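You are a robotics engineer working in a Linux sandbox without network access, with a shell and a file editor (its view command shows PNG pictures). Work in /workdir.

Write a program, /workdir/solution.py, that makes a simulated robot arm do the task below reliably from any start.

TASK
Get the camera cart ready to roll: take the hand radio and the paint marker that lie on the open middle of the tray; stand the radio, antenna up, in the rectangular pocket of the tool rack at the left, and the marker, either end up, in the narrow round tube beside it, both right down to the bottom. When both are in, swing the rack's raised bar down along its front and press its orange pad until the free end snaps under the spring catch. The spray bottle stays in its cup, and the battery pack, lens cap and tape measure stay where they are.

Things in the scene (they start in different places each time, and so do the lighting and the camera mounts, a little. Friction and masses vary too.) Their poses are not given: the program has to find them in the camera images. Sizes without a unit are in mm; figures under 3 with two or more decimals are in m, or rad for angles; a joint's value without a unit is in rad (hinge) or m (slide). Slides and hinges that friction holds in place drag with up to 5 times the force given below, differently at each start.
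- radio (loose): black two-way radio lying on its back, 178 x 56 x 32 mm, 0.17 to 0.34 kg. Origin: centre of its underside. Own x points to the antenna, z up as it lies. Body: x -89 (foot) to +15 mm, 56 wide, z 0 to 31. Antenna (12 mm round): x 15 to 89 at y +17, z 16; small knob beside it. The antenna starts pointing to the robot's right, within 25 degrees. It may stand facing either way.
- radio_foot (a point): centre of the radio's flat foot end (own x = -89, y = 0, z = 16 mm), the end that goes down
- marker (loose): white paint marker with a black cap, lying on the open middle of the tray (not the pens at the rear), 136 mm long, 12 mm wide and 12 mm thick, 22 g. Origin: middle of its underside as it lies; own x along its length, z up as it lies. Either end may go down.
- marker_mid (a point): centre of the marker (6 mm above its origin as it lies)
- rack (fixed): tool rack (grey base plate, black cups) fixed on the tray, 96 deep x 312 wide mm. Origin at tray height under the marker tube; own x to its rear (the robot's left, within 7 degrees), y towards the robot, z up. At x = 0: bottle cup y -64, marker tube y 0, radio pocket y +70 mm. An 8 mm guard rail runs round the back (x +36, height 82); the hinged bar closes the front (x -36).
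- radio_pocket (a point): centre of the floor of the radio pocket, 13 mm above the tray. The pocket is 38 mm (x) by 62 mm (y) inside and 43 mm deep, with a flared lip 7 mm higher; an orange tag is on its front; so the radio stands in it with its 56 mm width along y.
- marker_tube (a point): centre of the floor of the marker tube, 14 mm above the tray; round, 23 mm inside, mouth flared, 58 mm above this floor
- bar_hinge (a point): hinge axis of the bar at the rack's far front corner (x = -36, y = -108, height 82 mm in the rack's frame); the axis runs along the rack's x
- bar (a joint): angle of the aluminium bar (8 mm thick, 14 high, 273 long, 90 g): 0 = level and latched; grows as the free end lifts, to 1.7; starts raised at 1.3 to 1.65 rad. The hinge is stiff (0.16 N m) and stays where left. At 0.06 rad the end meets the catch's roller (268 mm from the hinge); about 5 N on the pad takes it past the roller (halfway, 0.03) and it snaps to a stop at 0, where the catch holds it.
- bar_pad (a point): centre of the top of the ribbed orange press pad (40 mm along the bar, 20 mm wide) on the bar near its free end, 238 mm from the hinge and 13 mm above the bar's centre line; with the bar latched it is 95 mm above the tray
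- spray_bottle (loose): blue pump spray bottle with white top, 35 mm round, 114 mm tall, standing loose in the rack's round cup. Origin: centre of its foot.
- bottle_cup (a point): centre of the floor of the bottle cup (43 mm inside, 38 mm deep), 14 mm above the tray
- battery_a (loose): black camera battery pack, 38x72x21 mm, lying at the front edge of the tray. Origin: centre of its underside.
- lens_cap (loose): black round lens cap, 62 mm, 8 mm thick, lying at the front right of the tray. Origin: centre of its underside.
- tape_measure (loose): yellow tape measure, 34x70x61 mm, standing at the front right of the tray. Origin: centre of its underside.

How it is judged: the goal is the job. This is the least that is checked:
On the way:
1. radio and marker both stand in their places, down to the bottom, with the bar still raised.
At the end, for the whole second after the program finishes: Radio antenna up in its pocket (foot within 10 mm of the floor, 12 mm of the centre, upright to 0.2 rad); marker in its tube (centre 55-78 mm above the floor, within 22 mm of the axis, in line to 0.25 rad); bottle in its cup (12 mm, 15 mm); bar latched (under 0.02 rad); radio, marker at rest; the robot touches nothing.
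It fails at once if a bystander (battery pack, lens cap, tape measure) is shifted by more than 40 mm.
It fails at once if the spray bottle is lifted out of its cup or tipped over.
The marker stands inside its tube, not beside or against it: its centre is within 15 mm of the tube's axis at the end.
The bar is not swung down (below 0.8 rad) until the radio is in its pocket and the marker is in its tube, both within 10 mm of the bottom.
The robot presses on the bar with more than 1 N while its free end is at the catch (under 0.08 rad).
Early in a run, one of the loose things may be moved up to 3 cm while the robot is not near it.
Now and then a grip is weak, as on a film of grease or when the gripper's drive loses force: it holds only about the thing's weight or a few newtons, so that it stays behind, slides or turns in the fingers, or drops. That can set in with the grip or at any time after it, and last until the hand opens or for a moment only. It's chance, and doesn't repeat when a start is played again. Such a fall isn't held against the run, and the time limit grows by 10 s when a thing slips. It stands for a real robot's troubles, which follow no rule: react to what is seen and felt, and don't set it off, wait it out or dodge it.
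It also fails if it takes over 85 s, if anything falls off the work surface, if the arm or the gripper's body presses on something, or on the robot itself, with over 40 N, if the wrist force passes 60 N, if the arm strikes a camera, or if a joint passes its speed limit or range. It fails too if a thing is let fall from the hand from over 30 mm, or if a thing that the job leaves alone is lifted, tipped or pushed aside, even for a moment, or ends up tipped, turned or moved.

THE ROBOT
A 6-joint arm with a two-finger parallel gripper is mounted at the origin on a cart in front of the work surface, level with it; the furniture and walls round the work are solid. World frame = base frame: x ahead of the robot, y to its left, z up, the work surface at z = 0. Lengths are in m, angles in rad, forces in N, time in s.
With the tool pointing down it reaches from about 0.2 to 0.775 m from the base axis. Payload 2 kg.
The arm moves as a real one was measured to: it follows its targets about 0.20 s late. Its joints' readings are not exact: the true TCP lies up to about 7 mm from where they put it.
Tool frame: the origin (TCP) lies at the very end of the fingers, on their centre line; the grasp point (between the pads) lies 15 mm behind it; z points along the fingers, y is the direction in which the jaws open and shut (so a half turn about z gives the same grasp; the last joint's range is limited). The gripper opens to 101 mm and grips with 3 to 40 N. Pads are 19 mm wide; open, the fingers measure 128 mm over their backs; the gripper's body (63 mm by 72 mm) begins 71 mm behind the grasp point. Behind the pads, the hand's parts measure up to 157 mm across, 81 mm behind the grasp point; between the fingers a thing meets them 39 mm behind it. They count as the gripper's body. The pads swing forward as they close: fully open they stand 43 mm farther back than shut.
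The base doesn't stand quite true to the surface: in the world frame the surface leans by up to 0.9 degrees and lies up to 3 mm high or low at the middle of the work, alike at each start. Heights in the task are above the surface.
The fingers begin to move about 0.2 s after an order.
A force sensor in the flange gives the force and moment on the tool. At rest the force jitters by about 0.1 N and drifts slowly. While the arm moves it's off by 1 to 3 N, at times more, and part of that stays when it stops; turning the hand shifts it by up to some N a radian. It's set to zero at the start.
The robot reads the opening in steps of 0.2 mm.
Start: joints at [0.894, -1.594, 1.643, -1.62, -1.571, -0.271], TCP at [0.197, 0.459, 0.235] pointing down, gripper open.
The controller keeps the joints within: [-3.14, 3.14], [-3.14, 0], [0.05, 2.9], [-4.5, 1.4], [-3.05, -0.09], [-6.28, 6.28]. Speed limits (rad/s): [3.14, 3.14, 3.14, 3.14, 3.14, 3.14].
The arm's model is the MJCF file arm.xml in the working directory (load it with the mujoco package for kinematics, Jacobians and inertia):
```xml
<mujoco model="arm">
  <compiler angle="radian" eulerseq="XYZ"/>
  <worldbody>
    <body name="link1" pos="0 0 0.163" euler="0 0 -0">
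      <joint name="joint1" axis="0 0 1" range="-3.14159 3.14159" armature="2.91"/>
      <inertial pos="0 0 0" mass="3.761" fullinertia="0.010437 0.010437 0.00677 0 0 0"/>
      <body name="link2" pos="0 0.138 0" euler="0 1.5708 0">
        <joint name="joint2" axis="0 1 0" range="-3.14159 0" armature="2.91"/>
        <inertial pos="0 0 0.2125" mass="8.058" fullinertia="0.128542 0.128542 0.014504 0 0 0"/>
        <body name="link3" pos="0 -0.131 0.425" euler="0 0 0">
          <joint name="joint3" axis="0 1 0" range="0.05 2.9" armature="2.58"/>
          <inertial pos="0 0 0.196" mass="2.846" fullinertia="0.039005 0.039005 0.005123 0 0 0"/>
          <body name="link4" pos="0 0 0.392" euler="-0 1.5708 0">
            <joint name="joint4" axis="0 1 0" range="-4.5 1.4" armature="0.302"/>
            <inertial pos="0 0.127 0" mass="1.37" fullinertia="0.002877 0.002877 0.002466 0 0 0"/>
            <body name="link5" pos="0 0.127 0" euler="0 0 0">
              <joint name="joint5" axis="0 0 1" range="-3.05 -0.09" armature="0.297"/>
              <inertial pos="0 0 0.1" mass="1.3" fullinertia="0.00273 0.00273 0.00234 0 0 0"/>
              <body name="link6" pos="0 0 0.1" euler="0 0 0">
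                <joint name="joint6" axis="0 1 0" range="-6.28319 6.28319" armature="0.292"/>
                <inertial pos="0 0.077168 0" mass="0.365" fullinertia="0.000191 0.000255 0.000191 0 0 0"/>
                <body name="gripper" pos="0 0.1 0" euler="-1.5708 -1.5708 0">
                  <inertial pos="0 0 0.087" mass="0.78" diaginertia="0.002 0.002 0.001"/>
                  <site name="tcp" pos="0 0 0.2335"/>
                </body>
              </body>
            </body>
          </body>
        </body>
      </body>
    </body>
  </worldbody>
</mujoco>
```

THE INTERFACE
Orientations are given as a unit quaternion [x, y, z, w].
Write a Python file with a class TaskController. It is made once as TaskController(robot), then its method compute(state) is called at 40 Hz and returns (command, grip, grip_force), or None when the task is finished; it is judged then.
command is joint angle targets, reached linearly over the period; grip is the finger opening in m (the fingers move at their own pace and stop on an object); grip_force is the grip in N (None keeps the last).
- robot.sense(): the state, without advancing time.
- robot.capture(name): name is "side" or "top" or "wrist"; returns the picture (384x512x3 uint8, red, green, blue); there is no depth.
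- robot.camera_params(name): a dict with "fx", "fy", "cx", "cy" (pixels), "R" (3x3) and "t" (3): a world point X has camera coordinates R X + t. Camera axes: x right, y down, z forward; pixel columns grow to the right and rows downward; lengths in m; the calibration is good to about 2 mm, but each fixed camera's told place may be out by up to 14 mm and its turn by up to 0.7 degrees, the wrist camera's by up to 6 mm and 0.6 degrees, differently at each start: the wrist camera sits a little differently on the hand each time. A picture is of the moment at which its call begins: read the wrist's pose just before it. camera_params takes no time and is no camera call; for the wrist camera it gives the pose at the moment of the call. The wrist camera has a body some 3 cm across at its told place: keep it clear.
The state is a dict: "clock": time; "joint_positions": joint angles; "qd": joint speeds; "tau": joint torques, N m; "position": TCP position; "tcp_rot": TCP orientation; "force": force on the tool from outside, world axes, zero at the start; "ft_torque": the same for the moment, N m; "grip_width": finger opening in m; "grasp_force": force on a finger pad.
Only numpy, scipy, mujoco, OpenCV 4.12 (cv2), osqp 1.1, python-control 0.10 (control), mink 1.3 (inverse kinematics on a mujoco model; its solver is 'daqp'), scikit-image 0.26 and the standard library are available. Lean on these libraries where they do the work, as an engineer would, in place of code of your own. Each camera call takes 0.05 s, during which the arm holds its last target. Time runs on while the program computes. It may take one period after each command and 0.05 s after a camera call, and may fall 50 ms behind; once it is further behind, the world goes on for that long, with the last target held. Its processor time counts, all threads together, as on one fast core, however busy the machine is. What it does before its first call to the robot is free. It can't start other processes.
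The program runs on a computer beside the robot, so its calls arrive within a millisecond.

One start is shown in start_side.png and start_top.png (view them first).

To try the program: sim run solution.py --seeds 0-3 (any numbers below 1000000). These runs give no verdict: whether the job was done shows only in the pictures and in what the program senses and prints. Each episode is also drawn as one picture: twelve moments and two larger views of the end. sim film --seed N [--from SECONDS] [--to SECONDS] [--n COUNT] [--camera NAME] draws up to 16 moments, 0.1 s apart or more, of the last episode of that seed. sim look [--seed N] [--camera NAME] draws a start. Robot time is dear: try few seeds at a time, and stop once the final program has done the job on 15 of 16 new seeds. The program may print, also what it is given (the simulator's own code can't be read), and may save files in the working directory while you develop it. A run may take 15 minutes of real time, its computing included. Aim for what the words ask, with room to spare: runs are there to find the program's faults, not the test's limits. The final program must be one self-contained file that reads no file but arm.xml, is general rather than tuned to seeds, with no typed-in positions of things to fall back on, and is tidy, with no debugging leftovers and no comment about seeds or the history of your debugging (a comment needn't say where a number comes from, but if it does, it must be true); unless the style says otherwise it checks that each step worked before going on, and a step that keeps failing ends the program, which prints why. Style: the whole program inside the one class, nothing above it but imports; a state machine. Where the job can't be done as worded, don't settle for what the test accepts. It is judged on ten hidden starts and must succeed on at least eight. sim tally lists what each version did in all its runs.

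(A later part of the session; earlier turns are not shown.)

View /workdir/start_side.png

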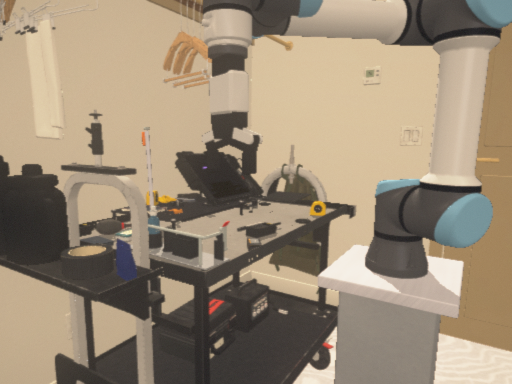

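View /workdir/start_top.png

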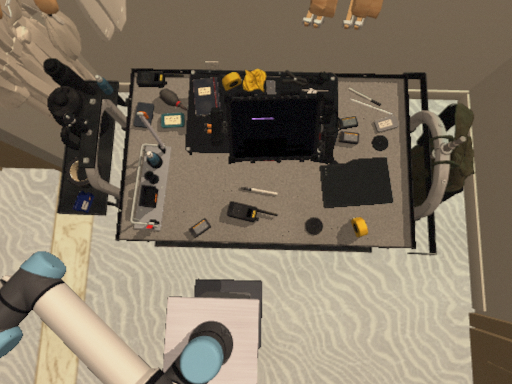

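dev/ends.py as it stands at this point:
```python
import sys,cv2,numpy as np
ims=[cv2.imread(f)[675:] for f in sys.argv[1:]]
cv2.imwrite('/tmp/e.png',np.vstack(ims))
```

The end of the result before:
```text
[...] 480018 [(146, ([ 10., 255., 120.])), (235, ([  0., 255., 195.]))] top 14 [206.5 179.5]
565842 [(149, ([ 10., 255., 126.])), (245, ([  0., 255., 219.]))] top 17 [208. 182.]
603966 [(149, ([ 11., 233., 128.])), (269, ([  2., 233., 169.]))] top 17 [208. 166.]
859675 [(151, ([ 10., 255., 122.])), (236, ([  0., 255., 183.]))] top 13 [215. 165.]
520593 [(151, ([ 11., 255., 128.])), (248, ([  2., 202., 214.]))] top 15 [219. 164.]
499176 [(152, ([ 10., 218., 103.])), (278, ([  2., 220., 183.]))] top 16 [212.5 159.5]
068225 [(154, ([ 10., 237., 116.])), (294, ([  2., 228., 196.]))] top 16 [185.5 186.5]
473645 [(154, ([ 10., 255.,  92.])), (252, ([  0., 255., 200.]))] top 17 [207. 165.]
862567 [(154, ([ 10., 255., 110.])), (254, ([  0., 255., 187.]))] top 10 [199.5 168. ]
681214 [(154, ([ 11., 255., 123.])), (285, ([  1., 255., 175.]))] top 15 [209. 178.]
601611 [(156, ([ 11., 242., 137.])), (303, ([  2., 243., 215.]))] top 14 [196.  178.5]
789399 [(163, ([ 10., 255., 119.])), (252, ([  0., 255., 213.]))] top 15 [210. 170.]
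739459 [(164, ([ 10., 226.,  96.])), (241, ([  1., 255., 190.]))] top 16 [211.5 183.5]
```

```bash
cd /workdir; md5sum solution.py; sim run solution.py --seeds 300-303 | grep -v drawn; sim tally | tail -1; python dev/ends.py $(ls pics/film_*_30[0-3].png)
```

View /tmp/e.png

```text
12f716fb946f68da5b722e3bbf862998  solution.py
seed 300: ran (51.93 s)
  peaks (forces smoothed over 0.04 s; joint_speed as a share of its limit): {'wrist_N': 13.64, 'joint_speed': 0.7}
  printed:
    Done: radio and marker are in the rack and the bar is latched.
seed 301: ran (66.03 s, 0.51 s of it while the program computed)
  peaks (forces smoothed over 0.04 s; joint_speed as a share of its limit): {'wrist_N': 25.86, 'joint_speed': 0.71}
  printed:
    30.8 s, carry: the grip on the marker has gone weak
    40.2 s, lift: the grip on the marker has gone weak
    Done: radio and marker are in the rack and the bar is latched.
seed 302: ran (44.84 s, 0.24 s of it while the program computed)
  peaks (forces smoothed over 0.04 s; joint_speed as a share of its limit): {'wrist_N': 14.6, 'joint_speed': 0.7}
  printed:
    Done: radio and marker are in the rack and the bar is latched.
seed 303: ran (52.05 s, 0.25 s of it while the program computed)
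  peaks (forces smoothed over 0.04 s; joint_speed as a share of its limit): {'wrist_N': 27.1, 'joint_speed': 0.7}
  printed:
    Done: radio and marker are in the rack and the bar is latched.
4 run
version 25, solution.py as it stands: 4 runs, on seeds 300-303; peak wrist force 27 N, highest fall 0 mm, largest shift of a thing to be left alone 0 mm
```

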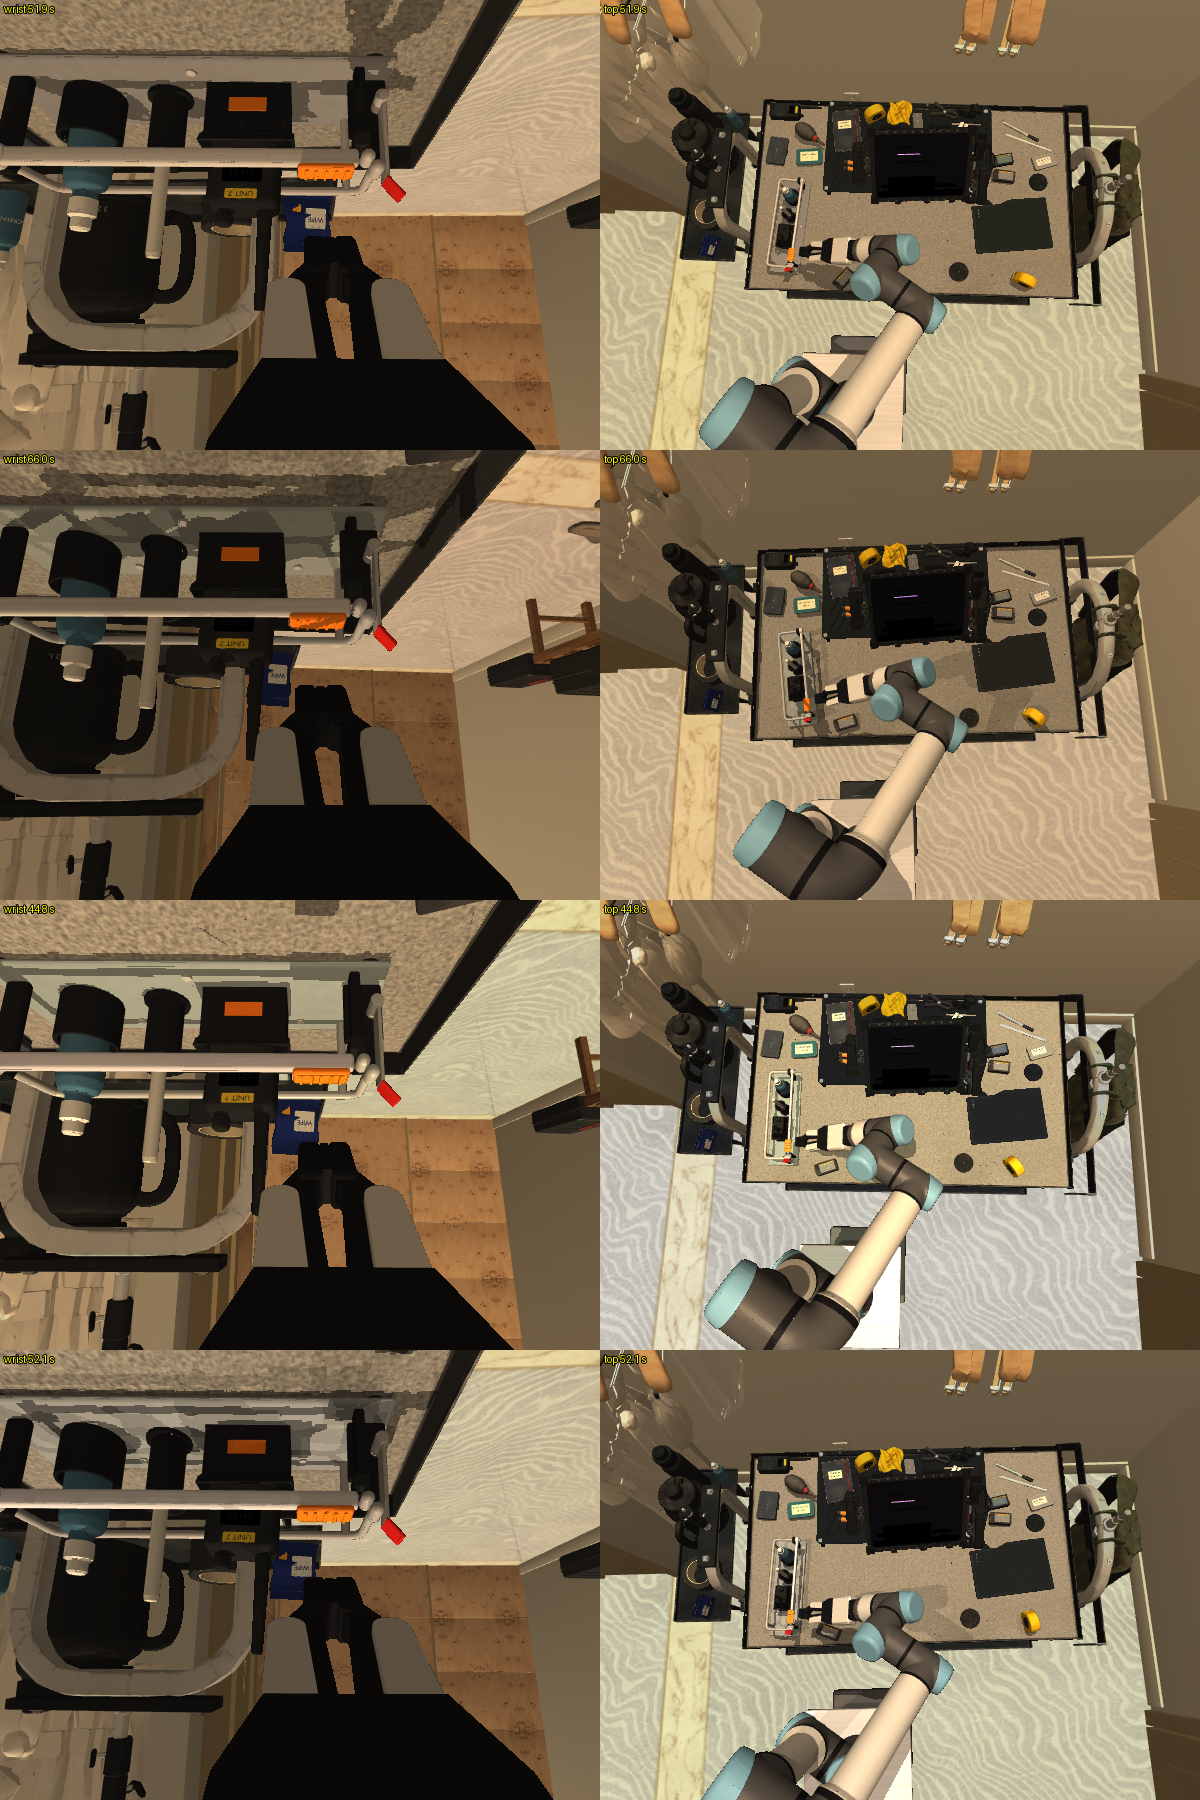

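```bash
cd /workdir; sim film --seed 303 --from 19 --to 27 --n 16 --camera wrist; cd dev; python - <<'E'
import pickle,glob,numpy as np
L,V,F,m=pickle.load(open(glob.glob('r_*556748.pkl')[0],'rb'))
for s in [s for s in L if s[3]=='draw'][::5]: print('%.2f'%s[0]['clock'],(np.array(s[0]['position'])*1e3).round(1),np.round(s[0]['force'],1))
E
```

View /workdir/pics/part_4_303.png

```text
picture: /workdir/pics/part_4_303.png
19.98 [ 460.  -200.1  210. ] [-0.8  0.   0.3]
20.15 [ 460. -200.  210.] [-0.8  0.6  0.8]
20.27 [ 461.4 -199.7  207.8] [-0.2  0.3  1.3]
20.40 [ 468.  -197.   196.2] [-0.3  0.9  0.6]
20.52 [ 478.4 -191.3  176.9] [-1.3 -1.5  0.3]
20.65 [ 489.5 -185.3  156.7] [-0.4 -2.1  1.3]
20.77 [ 500.4 -179.6  136.7] [-0.2 -2.3  2.4]
20.90 [ 511.2 -173.9  117.1] [-1.6  0.7  1.7]
21.02 [ 521.3 -168.3   98.5] [-0.5 -1.2  1.4]
21.15 [ 530.8 -163.    81.4] [-0.5 -2.8  0.5]
21.27 [ 543.4 -159.1   64.7] [-2.5 -2.1 -0.3]
21.40 [ 565.5 -159.8   45.2] [-1.3 -1.2  0.6]
21.52 [ 584.  -161.6   29.2] [-0.9 -3.  -0.2]
21.65 [ 588.6 -162.2   25.4] [-1.6 -2.1  0.1]
21.77 [ 588.5 -162.4   25.9] [-1.7 -2.2  0.4]
21.90 [ 588.3 -162.4   26.3] [-1.6 -2.3  0.9]
22.02 [ 588.2 -162.4   26. ] [-1.7 -1.9  0.8]
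22.15 [ 588.2 -162.4   24.6] [-1.6 -2.3 -0. ]
22.27 [ 588.2 -162.4   22.6] [-1.8 -2.4  0.7]
22.40 [ 588.2 -162.4   20.4] [-1.1 -2.4  1.3]
22.52 [ 588.2 -162.5   18.1] [-1.7 -2.6  1.3]
22.65 [ 588.2 -162.4   15.9] [-1.1 -1.5  1. ]
22.77 [ 588.2 -162.4   13.6] [-1.  -1.7  0.8]
22.90 [ 588.2 -162.4   11.4] [-1.6 -1.8  1.5]
23.02 [ 588.2 -162.4    9.2] [-2.1 -2.2  1.3]
23.15 [ 588.5 -162.6    8.5] [-15.1   1.6  17. ]
23.27 [ 588.3 -162.5    9.1] [-2.3 -2.1  1.9]
23.40 [ 588.1 -162.5    9.5] [-1.8 -2.4  0.2]
23.52 [ 584.5 -162.1    9.7] [-1.2 -2.1 -0. ]
23.65 [ 578.3 -161.4    9.8] [-1.2 -3.2  1.1]
23.77 [ 572.  -160.6    9.8] [-0.7 -1.8  0.6]
23.90 [ 565.7 -159.9    9.9] [-1.5 -1.9 -0.5]
24.02 [ 559.5 -159.2    9.8] [-2.4 -2.9  0.4]
24.15 [ 553.3 -158.4    9.8] [-1.2 -2.6  0.8]
24.27 [ 547.  -157.7    9.8] [-0.7 -1.5  1.4]
24.40 [ 540.9 -157.     9.8] [-1.3 -2.7  0.1]
24.52 [ 535.8 -156.2    9.8] [-1.8 -3.2  0.7]
24.65 [ 535.  -156.2    9.9] [-1.6 -2.1  0.7]
24.77 [ 535.2 -156.1   11. ] [-1.9 -1.9  0.1]
24.90 [ 537.1 -156.5   24.4] [-2.3 -3.2 -0.7]
25.02 [ 540.6 -157.    49. ] [-2.5 -3.  -0.2]
25.15 [ 543.1 -157.2   67.8] [-2.  -1.9  1.7]
```

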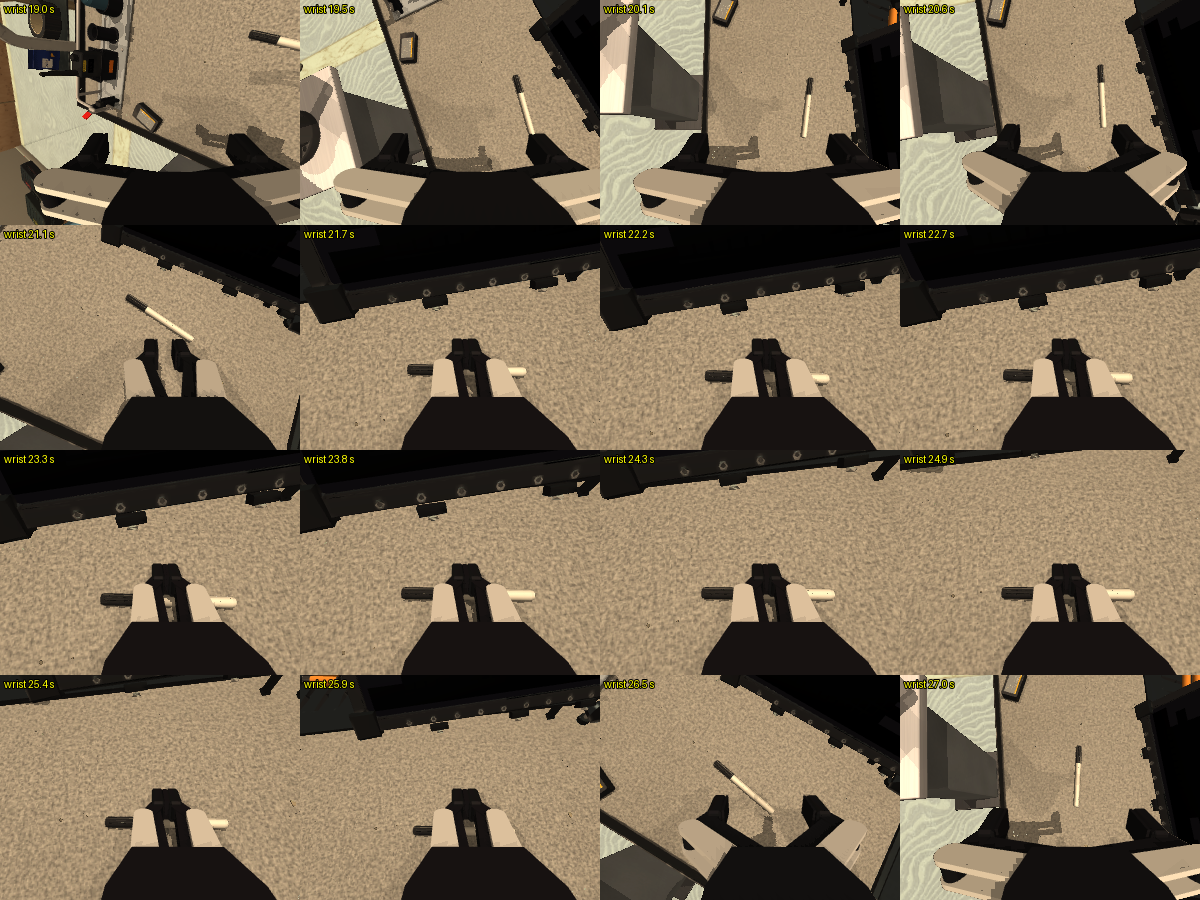

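```bash
cd /workdir; sim run solution.py --seeds 304-307 | grep -v drawn; sim tally | tail -1; python dev/ends.py $(ls pics/film_*_30[4-7].png)
```

View /tmp/e.png

```text
seed 304: ran (45.53 s, 0.58 s of it while the program computed)
  peaks (forces smoothed over 0.04 s; joint_speed as a share of its limit): {'wrist_N': 14.14, 'joint_speed': 0.7}
  printed:
    Done: radio and marker are in the rack and the bar is latched.
seed 305: ran (51.6 s)
  peaks (forces smoothed over 0.04 s; joint_speed as a share of its limit): {'wrist_N': 14.78, 'joint_speed': 0.7}
  printed:
    Done: radio and marker are in the rack and the bar is latched.
seed 306: ran (44.13 s)
  peaks (forces smoothed over 0.04 s; joint_speed as a share of its limit): {'wrist_N': 13.2, 'joint_speed': 0.7}
  printed:
    Done: radio and marker are in the rack and the bar is latched.
seed 307: ran (45.1 s)
  peaks (forces smoothed over 0.04 s; joint_speed as a share of its limit): {'wrist_N': 12.02, 'joint_speed': 0.7}
  printed:
    Done: radio and marker are in the rack and the bar is latched.
4 run
version 25, solution.py as it stands: 8 runs, on seeds 300-307; peak wrist force 27 N, highest fall 0 mm, largest shift of a thing to be left alone 0 mm
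```

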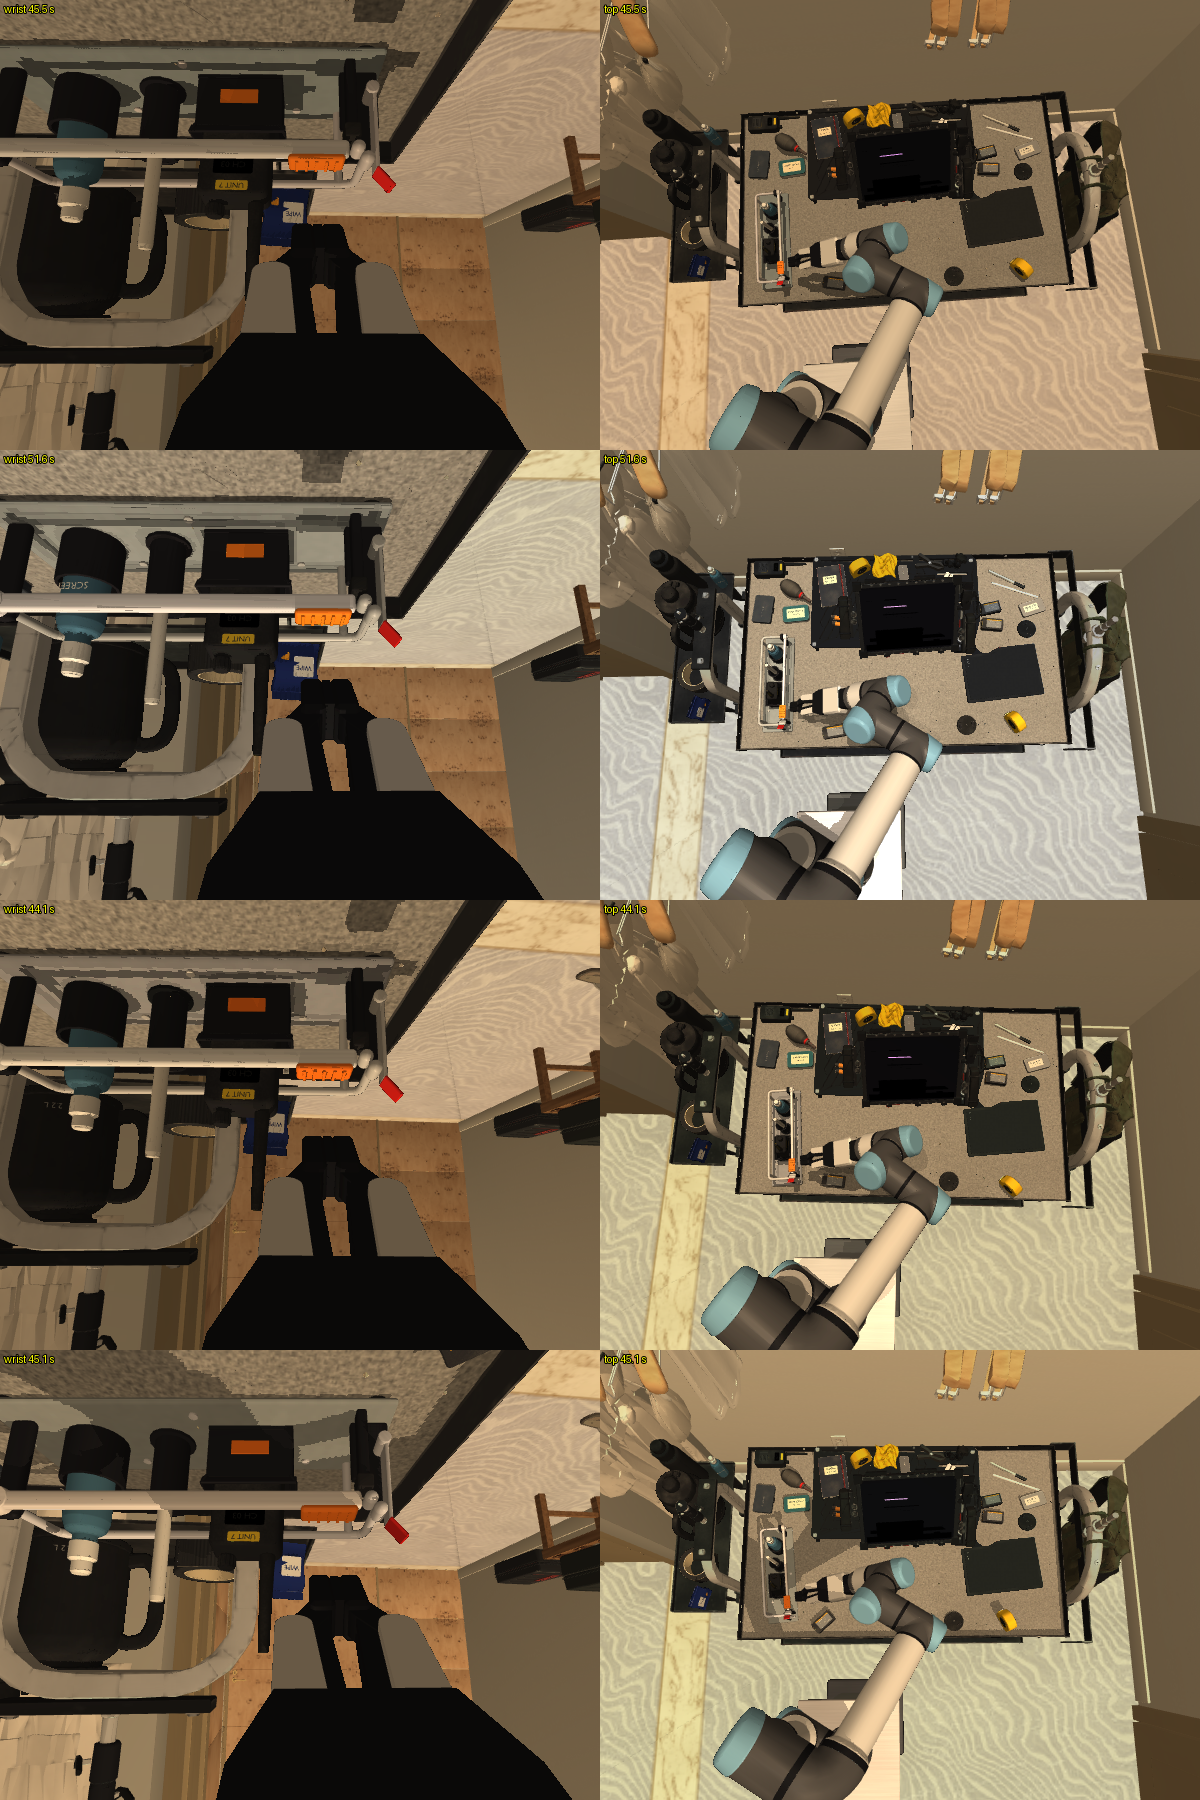

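```bash
cd /workdir; sim run solution.py --seeds 308-311 | grep -v drawn; sim tally | tail -1; python dev/ends.py $(ls pics/film_*_30[89].png pics/film_*_31[01].png)
```

View /tmp/e.png

```text
seed 308: ran (44.63 s)
  peaks (forces smoothed over 0.04 s; joint_speed as a share of its limit): {'wrist_N': 14.22, 'joint_speed': 0.71}
  printed:
    Done: radio and marker are in the rack and the bar is latched.
seed 309: ran (50.83 s)
  peaks (forces smoothed over 0.04 s; joint_speed as a share of its limit): {'wrist_N': 12.07, 'joint_speed': 0.7}
  printed:
    Done: radio and marker are in the rack and the bar is latched.
seed 310: ran (44.85 s)
  peaks (forces smoothed over 0.04 s; joint_speed as a share of its limit): {'wrist_N': 12.36, 'joint_speed': 0.7}
  printed:
    Done: radio and marker are in the rack and the bar is latched.
seed 311: ran (44.8 s)
  peaks (forces smoothed over 0.04 s; joint_speed as a share of its limit): {'wrist_N': 11.87, 'joint_speed': 0.7}
  printed:
    Done: radio and marker are in the rack and the bar is latched.
4 run
version 25, solution.py as it stands: 12 runs, on seeds 300-311; peak wrist force 27 N, highest fall 0 mm, largest shift of a thing to be left alone 0 mm
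```

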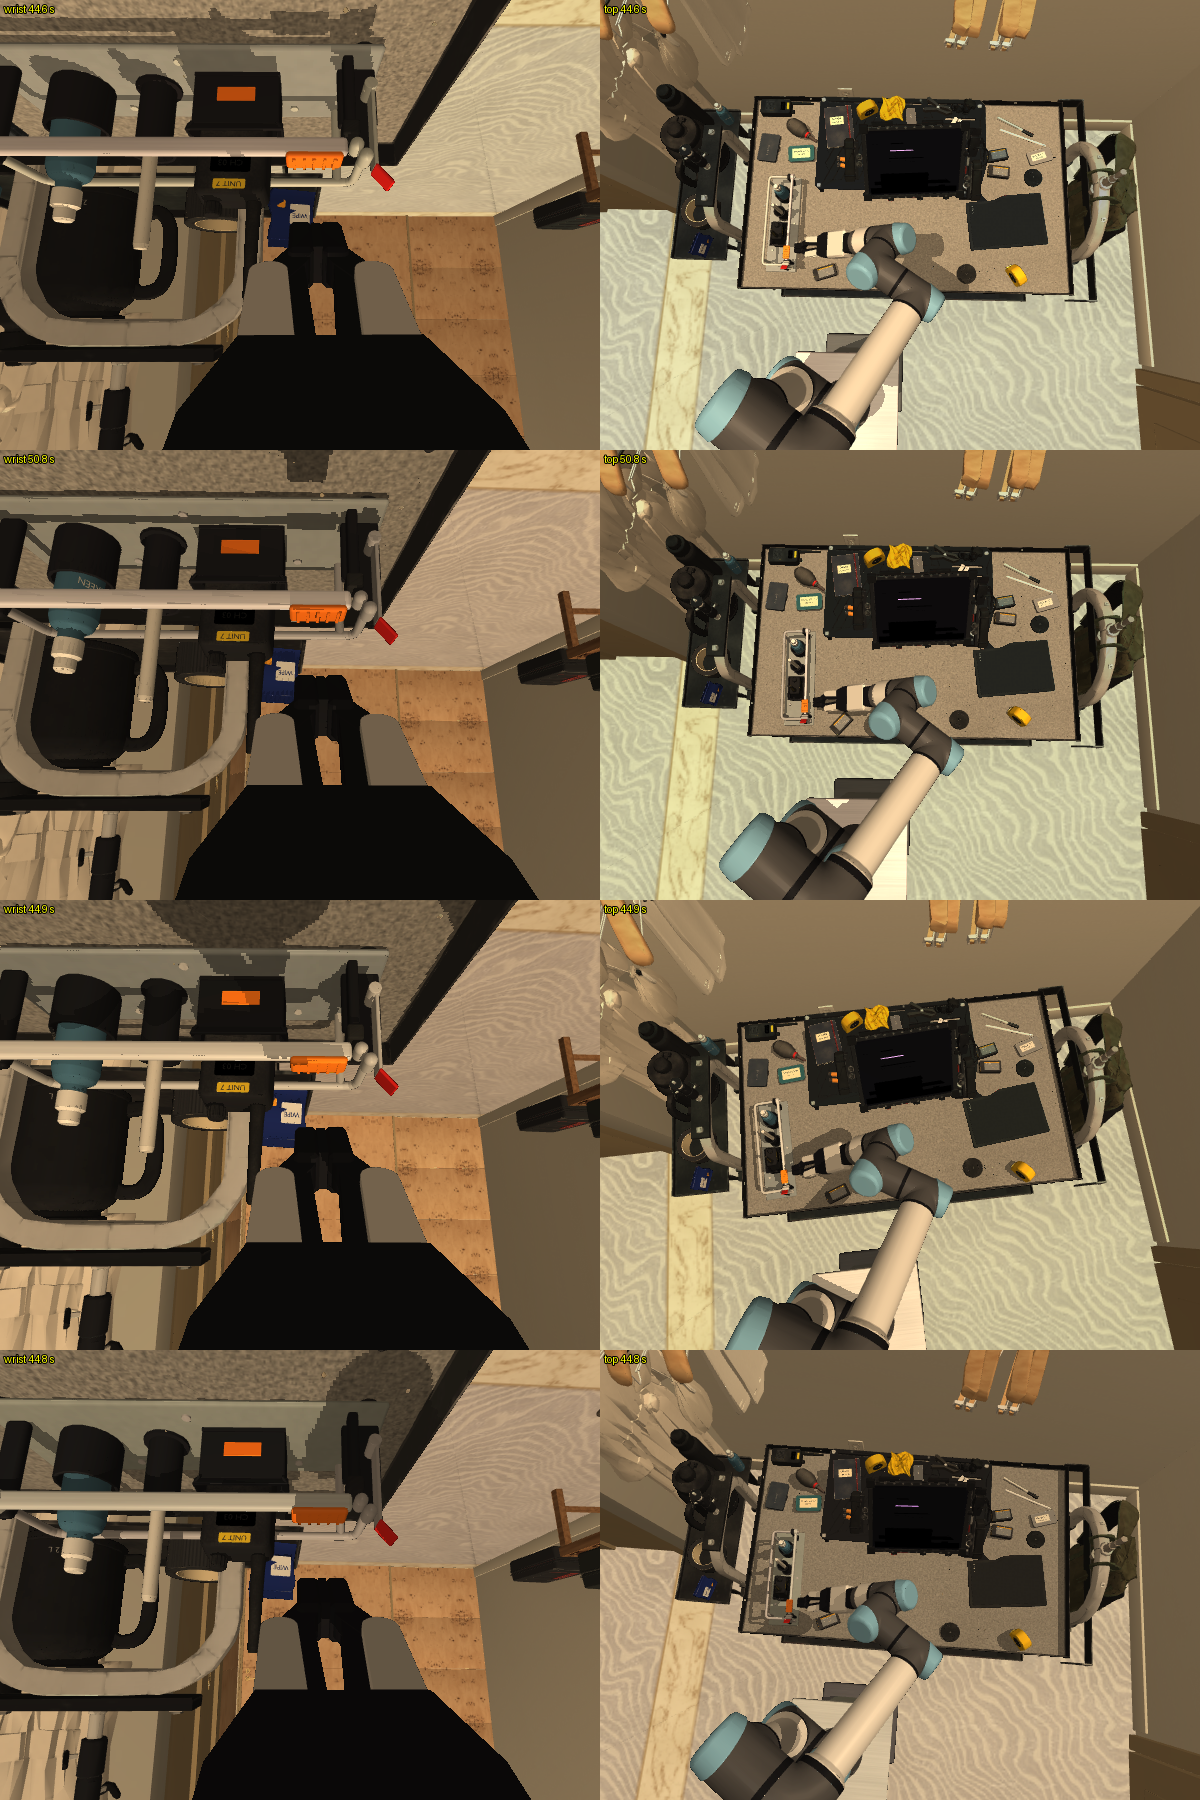

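```bash
cd /workdir; sim run solution.py --seeds 312-315 | grep -v drawn; sim tally | tail -1; python dev/ends.py $(ls pics/film_*_31[2-5].png); md5sum solution.py; awk 'length>120' solution.py | wc -l
```

View /tmp/e.png

```text
seed 312: ran (52.2 s)
  peaks (forces smoothed over 0.04 s; joint_speed as a share of its limit): {'wrist_N': 25.51, 'joint_speed': 0.7}
  printed:
    8.6 s, lift: the radio has slipped out of the fingers
    Done: radio and marker are in the rack and the bar is latched.
seed 313: ran (57.35 s)
  peaks (forces smoothed over 0.04 s; joint_speed as a share of its limit): {'wrist_N': 14.29, 'joint_speed': 0.7}
  printed:
    32.1 s, lift: the grip on the marker has gone weak
    Done: radio and marker are in the rack and the bar is latched.
seed 314: ran (56.98 s)
  peaks (forces smoothed over 0.04 s; joint_speed as a share of its limit): {'wrist_N': 12.68, 'joint_speed': 0.7}
  printed:
    31.5 s, lift: the grip on the marker has gone weak
    Done: radio and marker are in the rack and the bar is latched.
seed 315: ran (45.05 s)
  peaks (forces smoothed over 0.04 s; joint_speed as a share of its limit): {'wrist_N': 11.99, 'joint_speed': 0.7}
  printed:
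    Done: radio and marker are in the rack and the bar is latched.
4 run
version 25, solution.py as it stands: 16 runs, on seeds 300-315; peak wrist force 27 N, highest fall 0 mm, largest shift of a thing to be left alone 0 mm
12f716fb946f68da5b722e3bbf862998  solution.py
0
```

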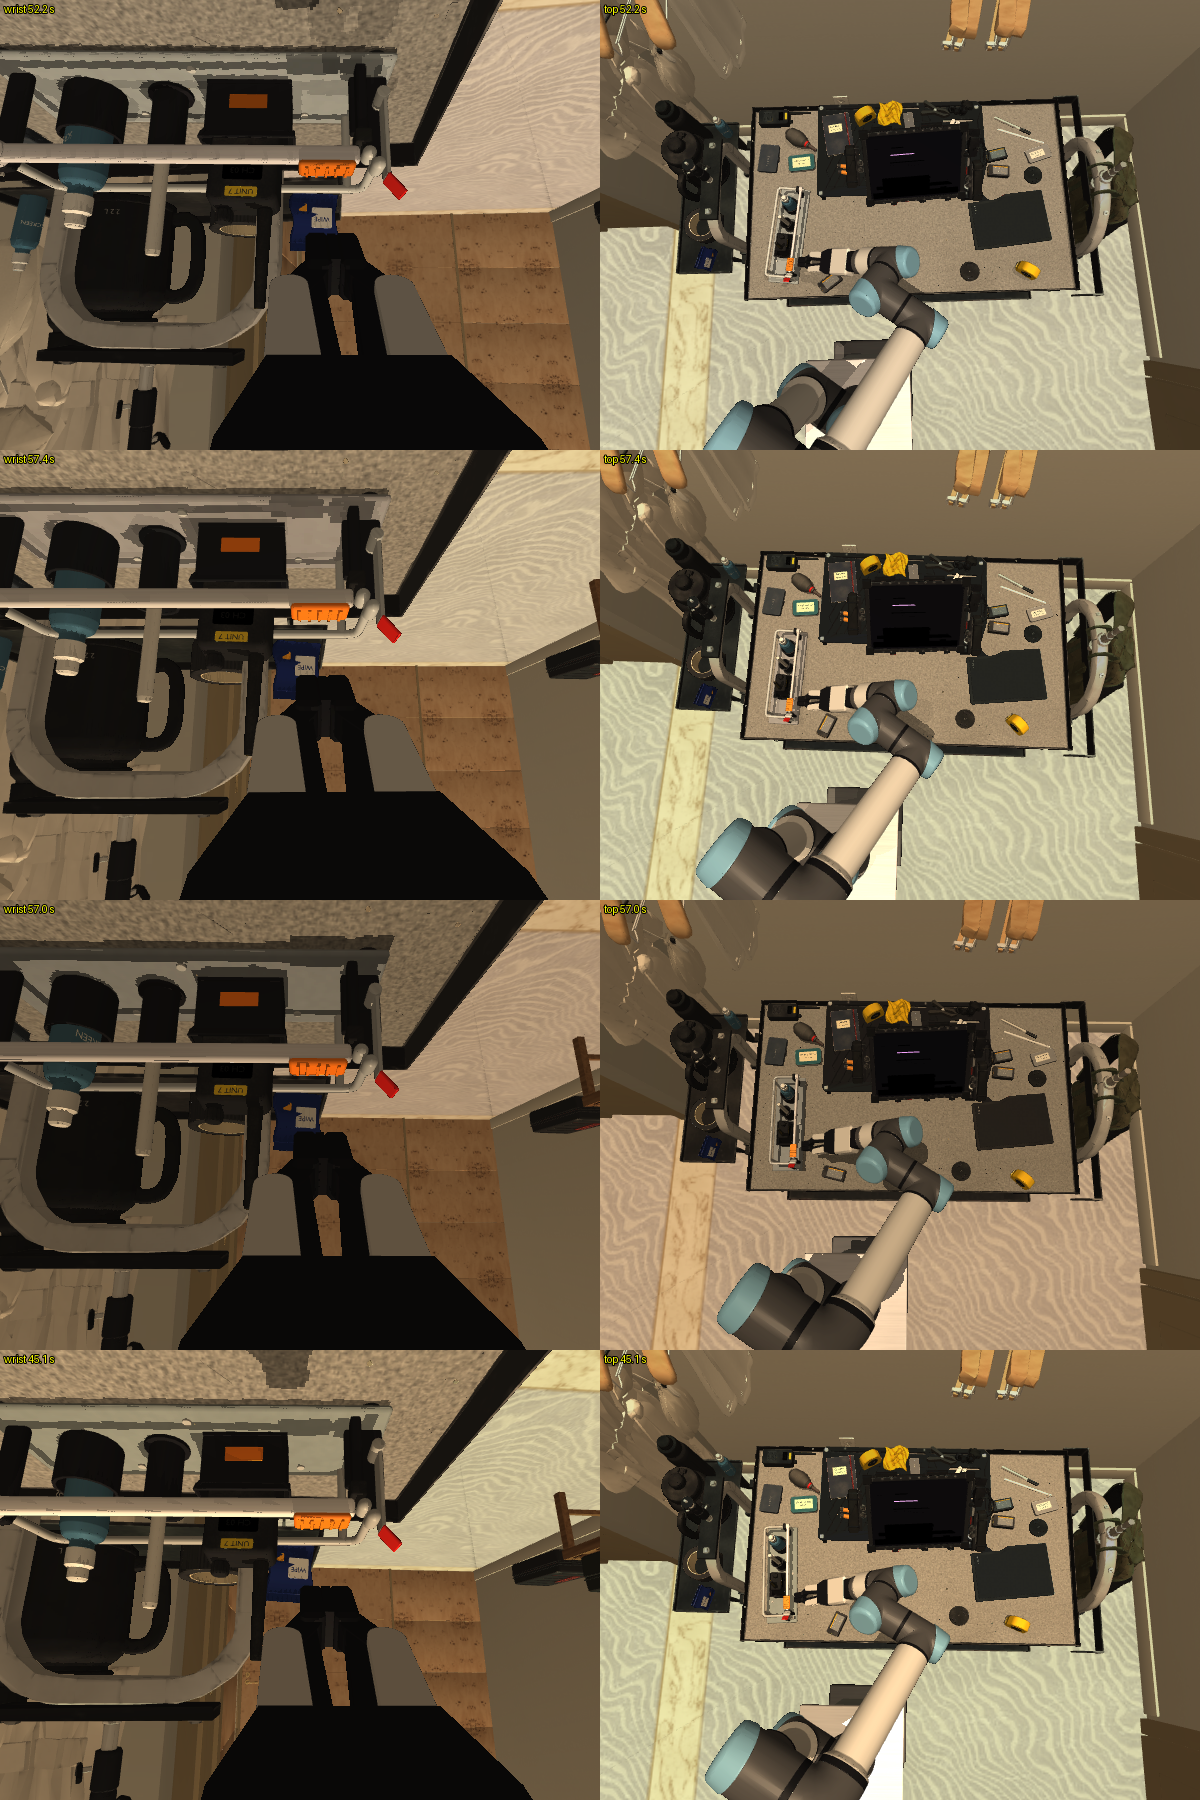

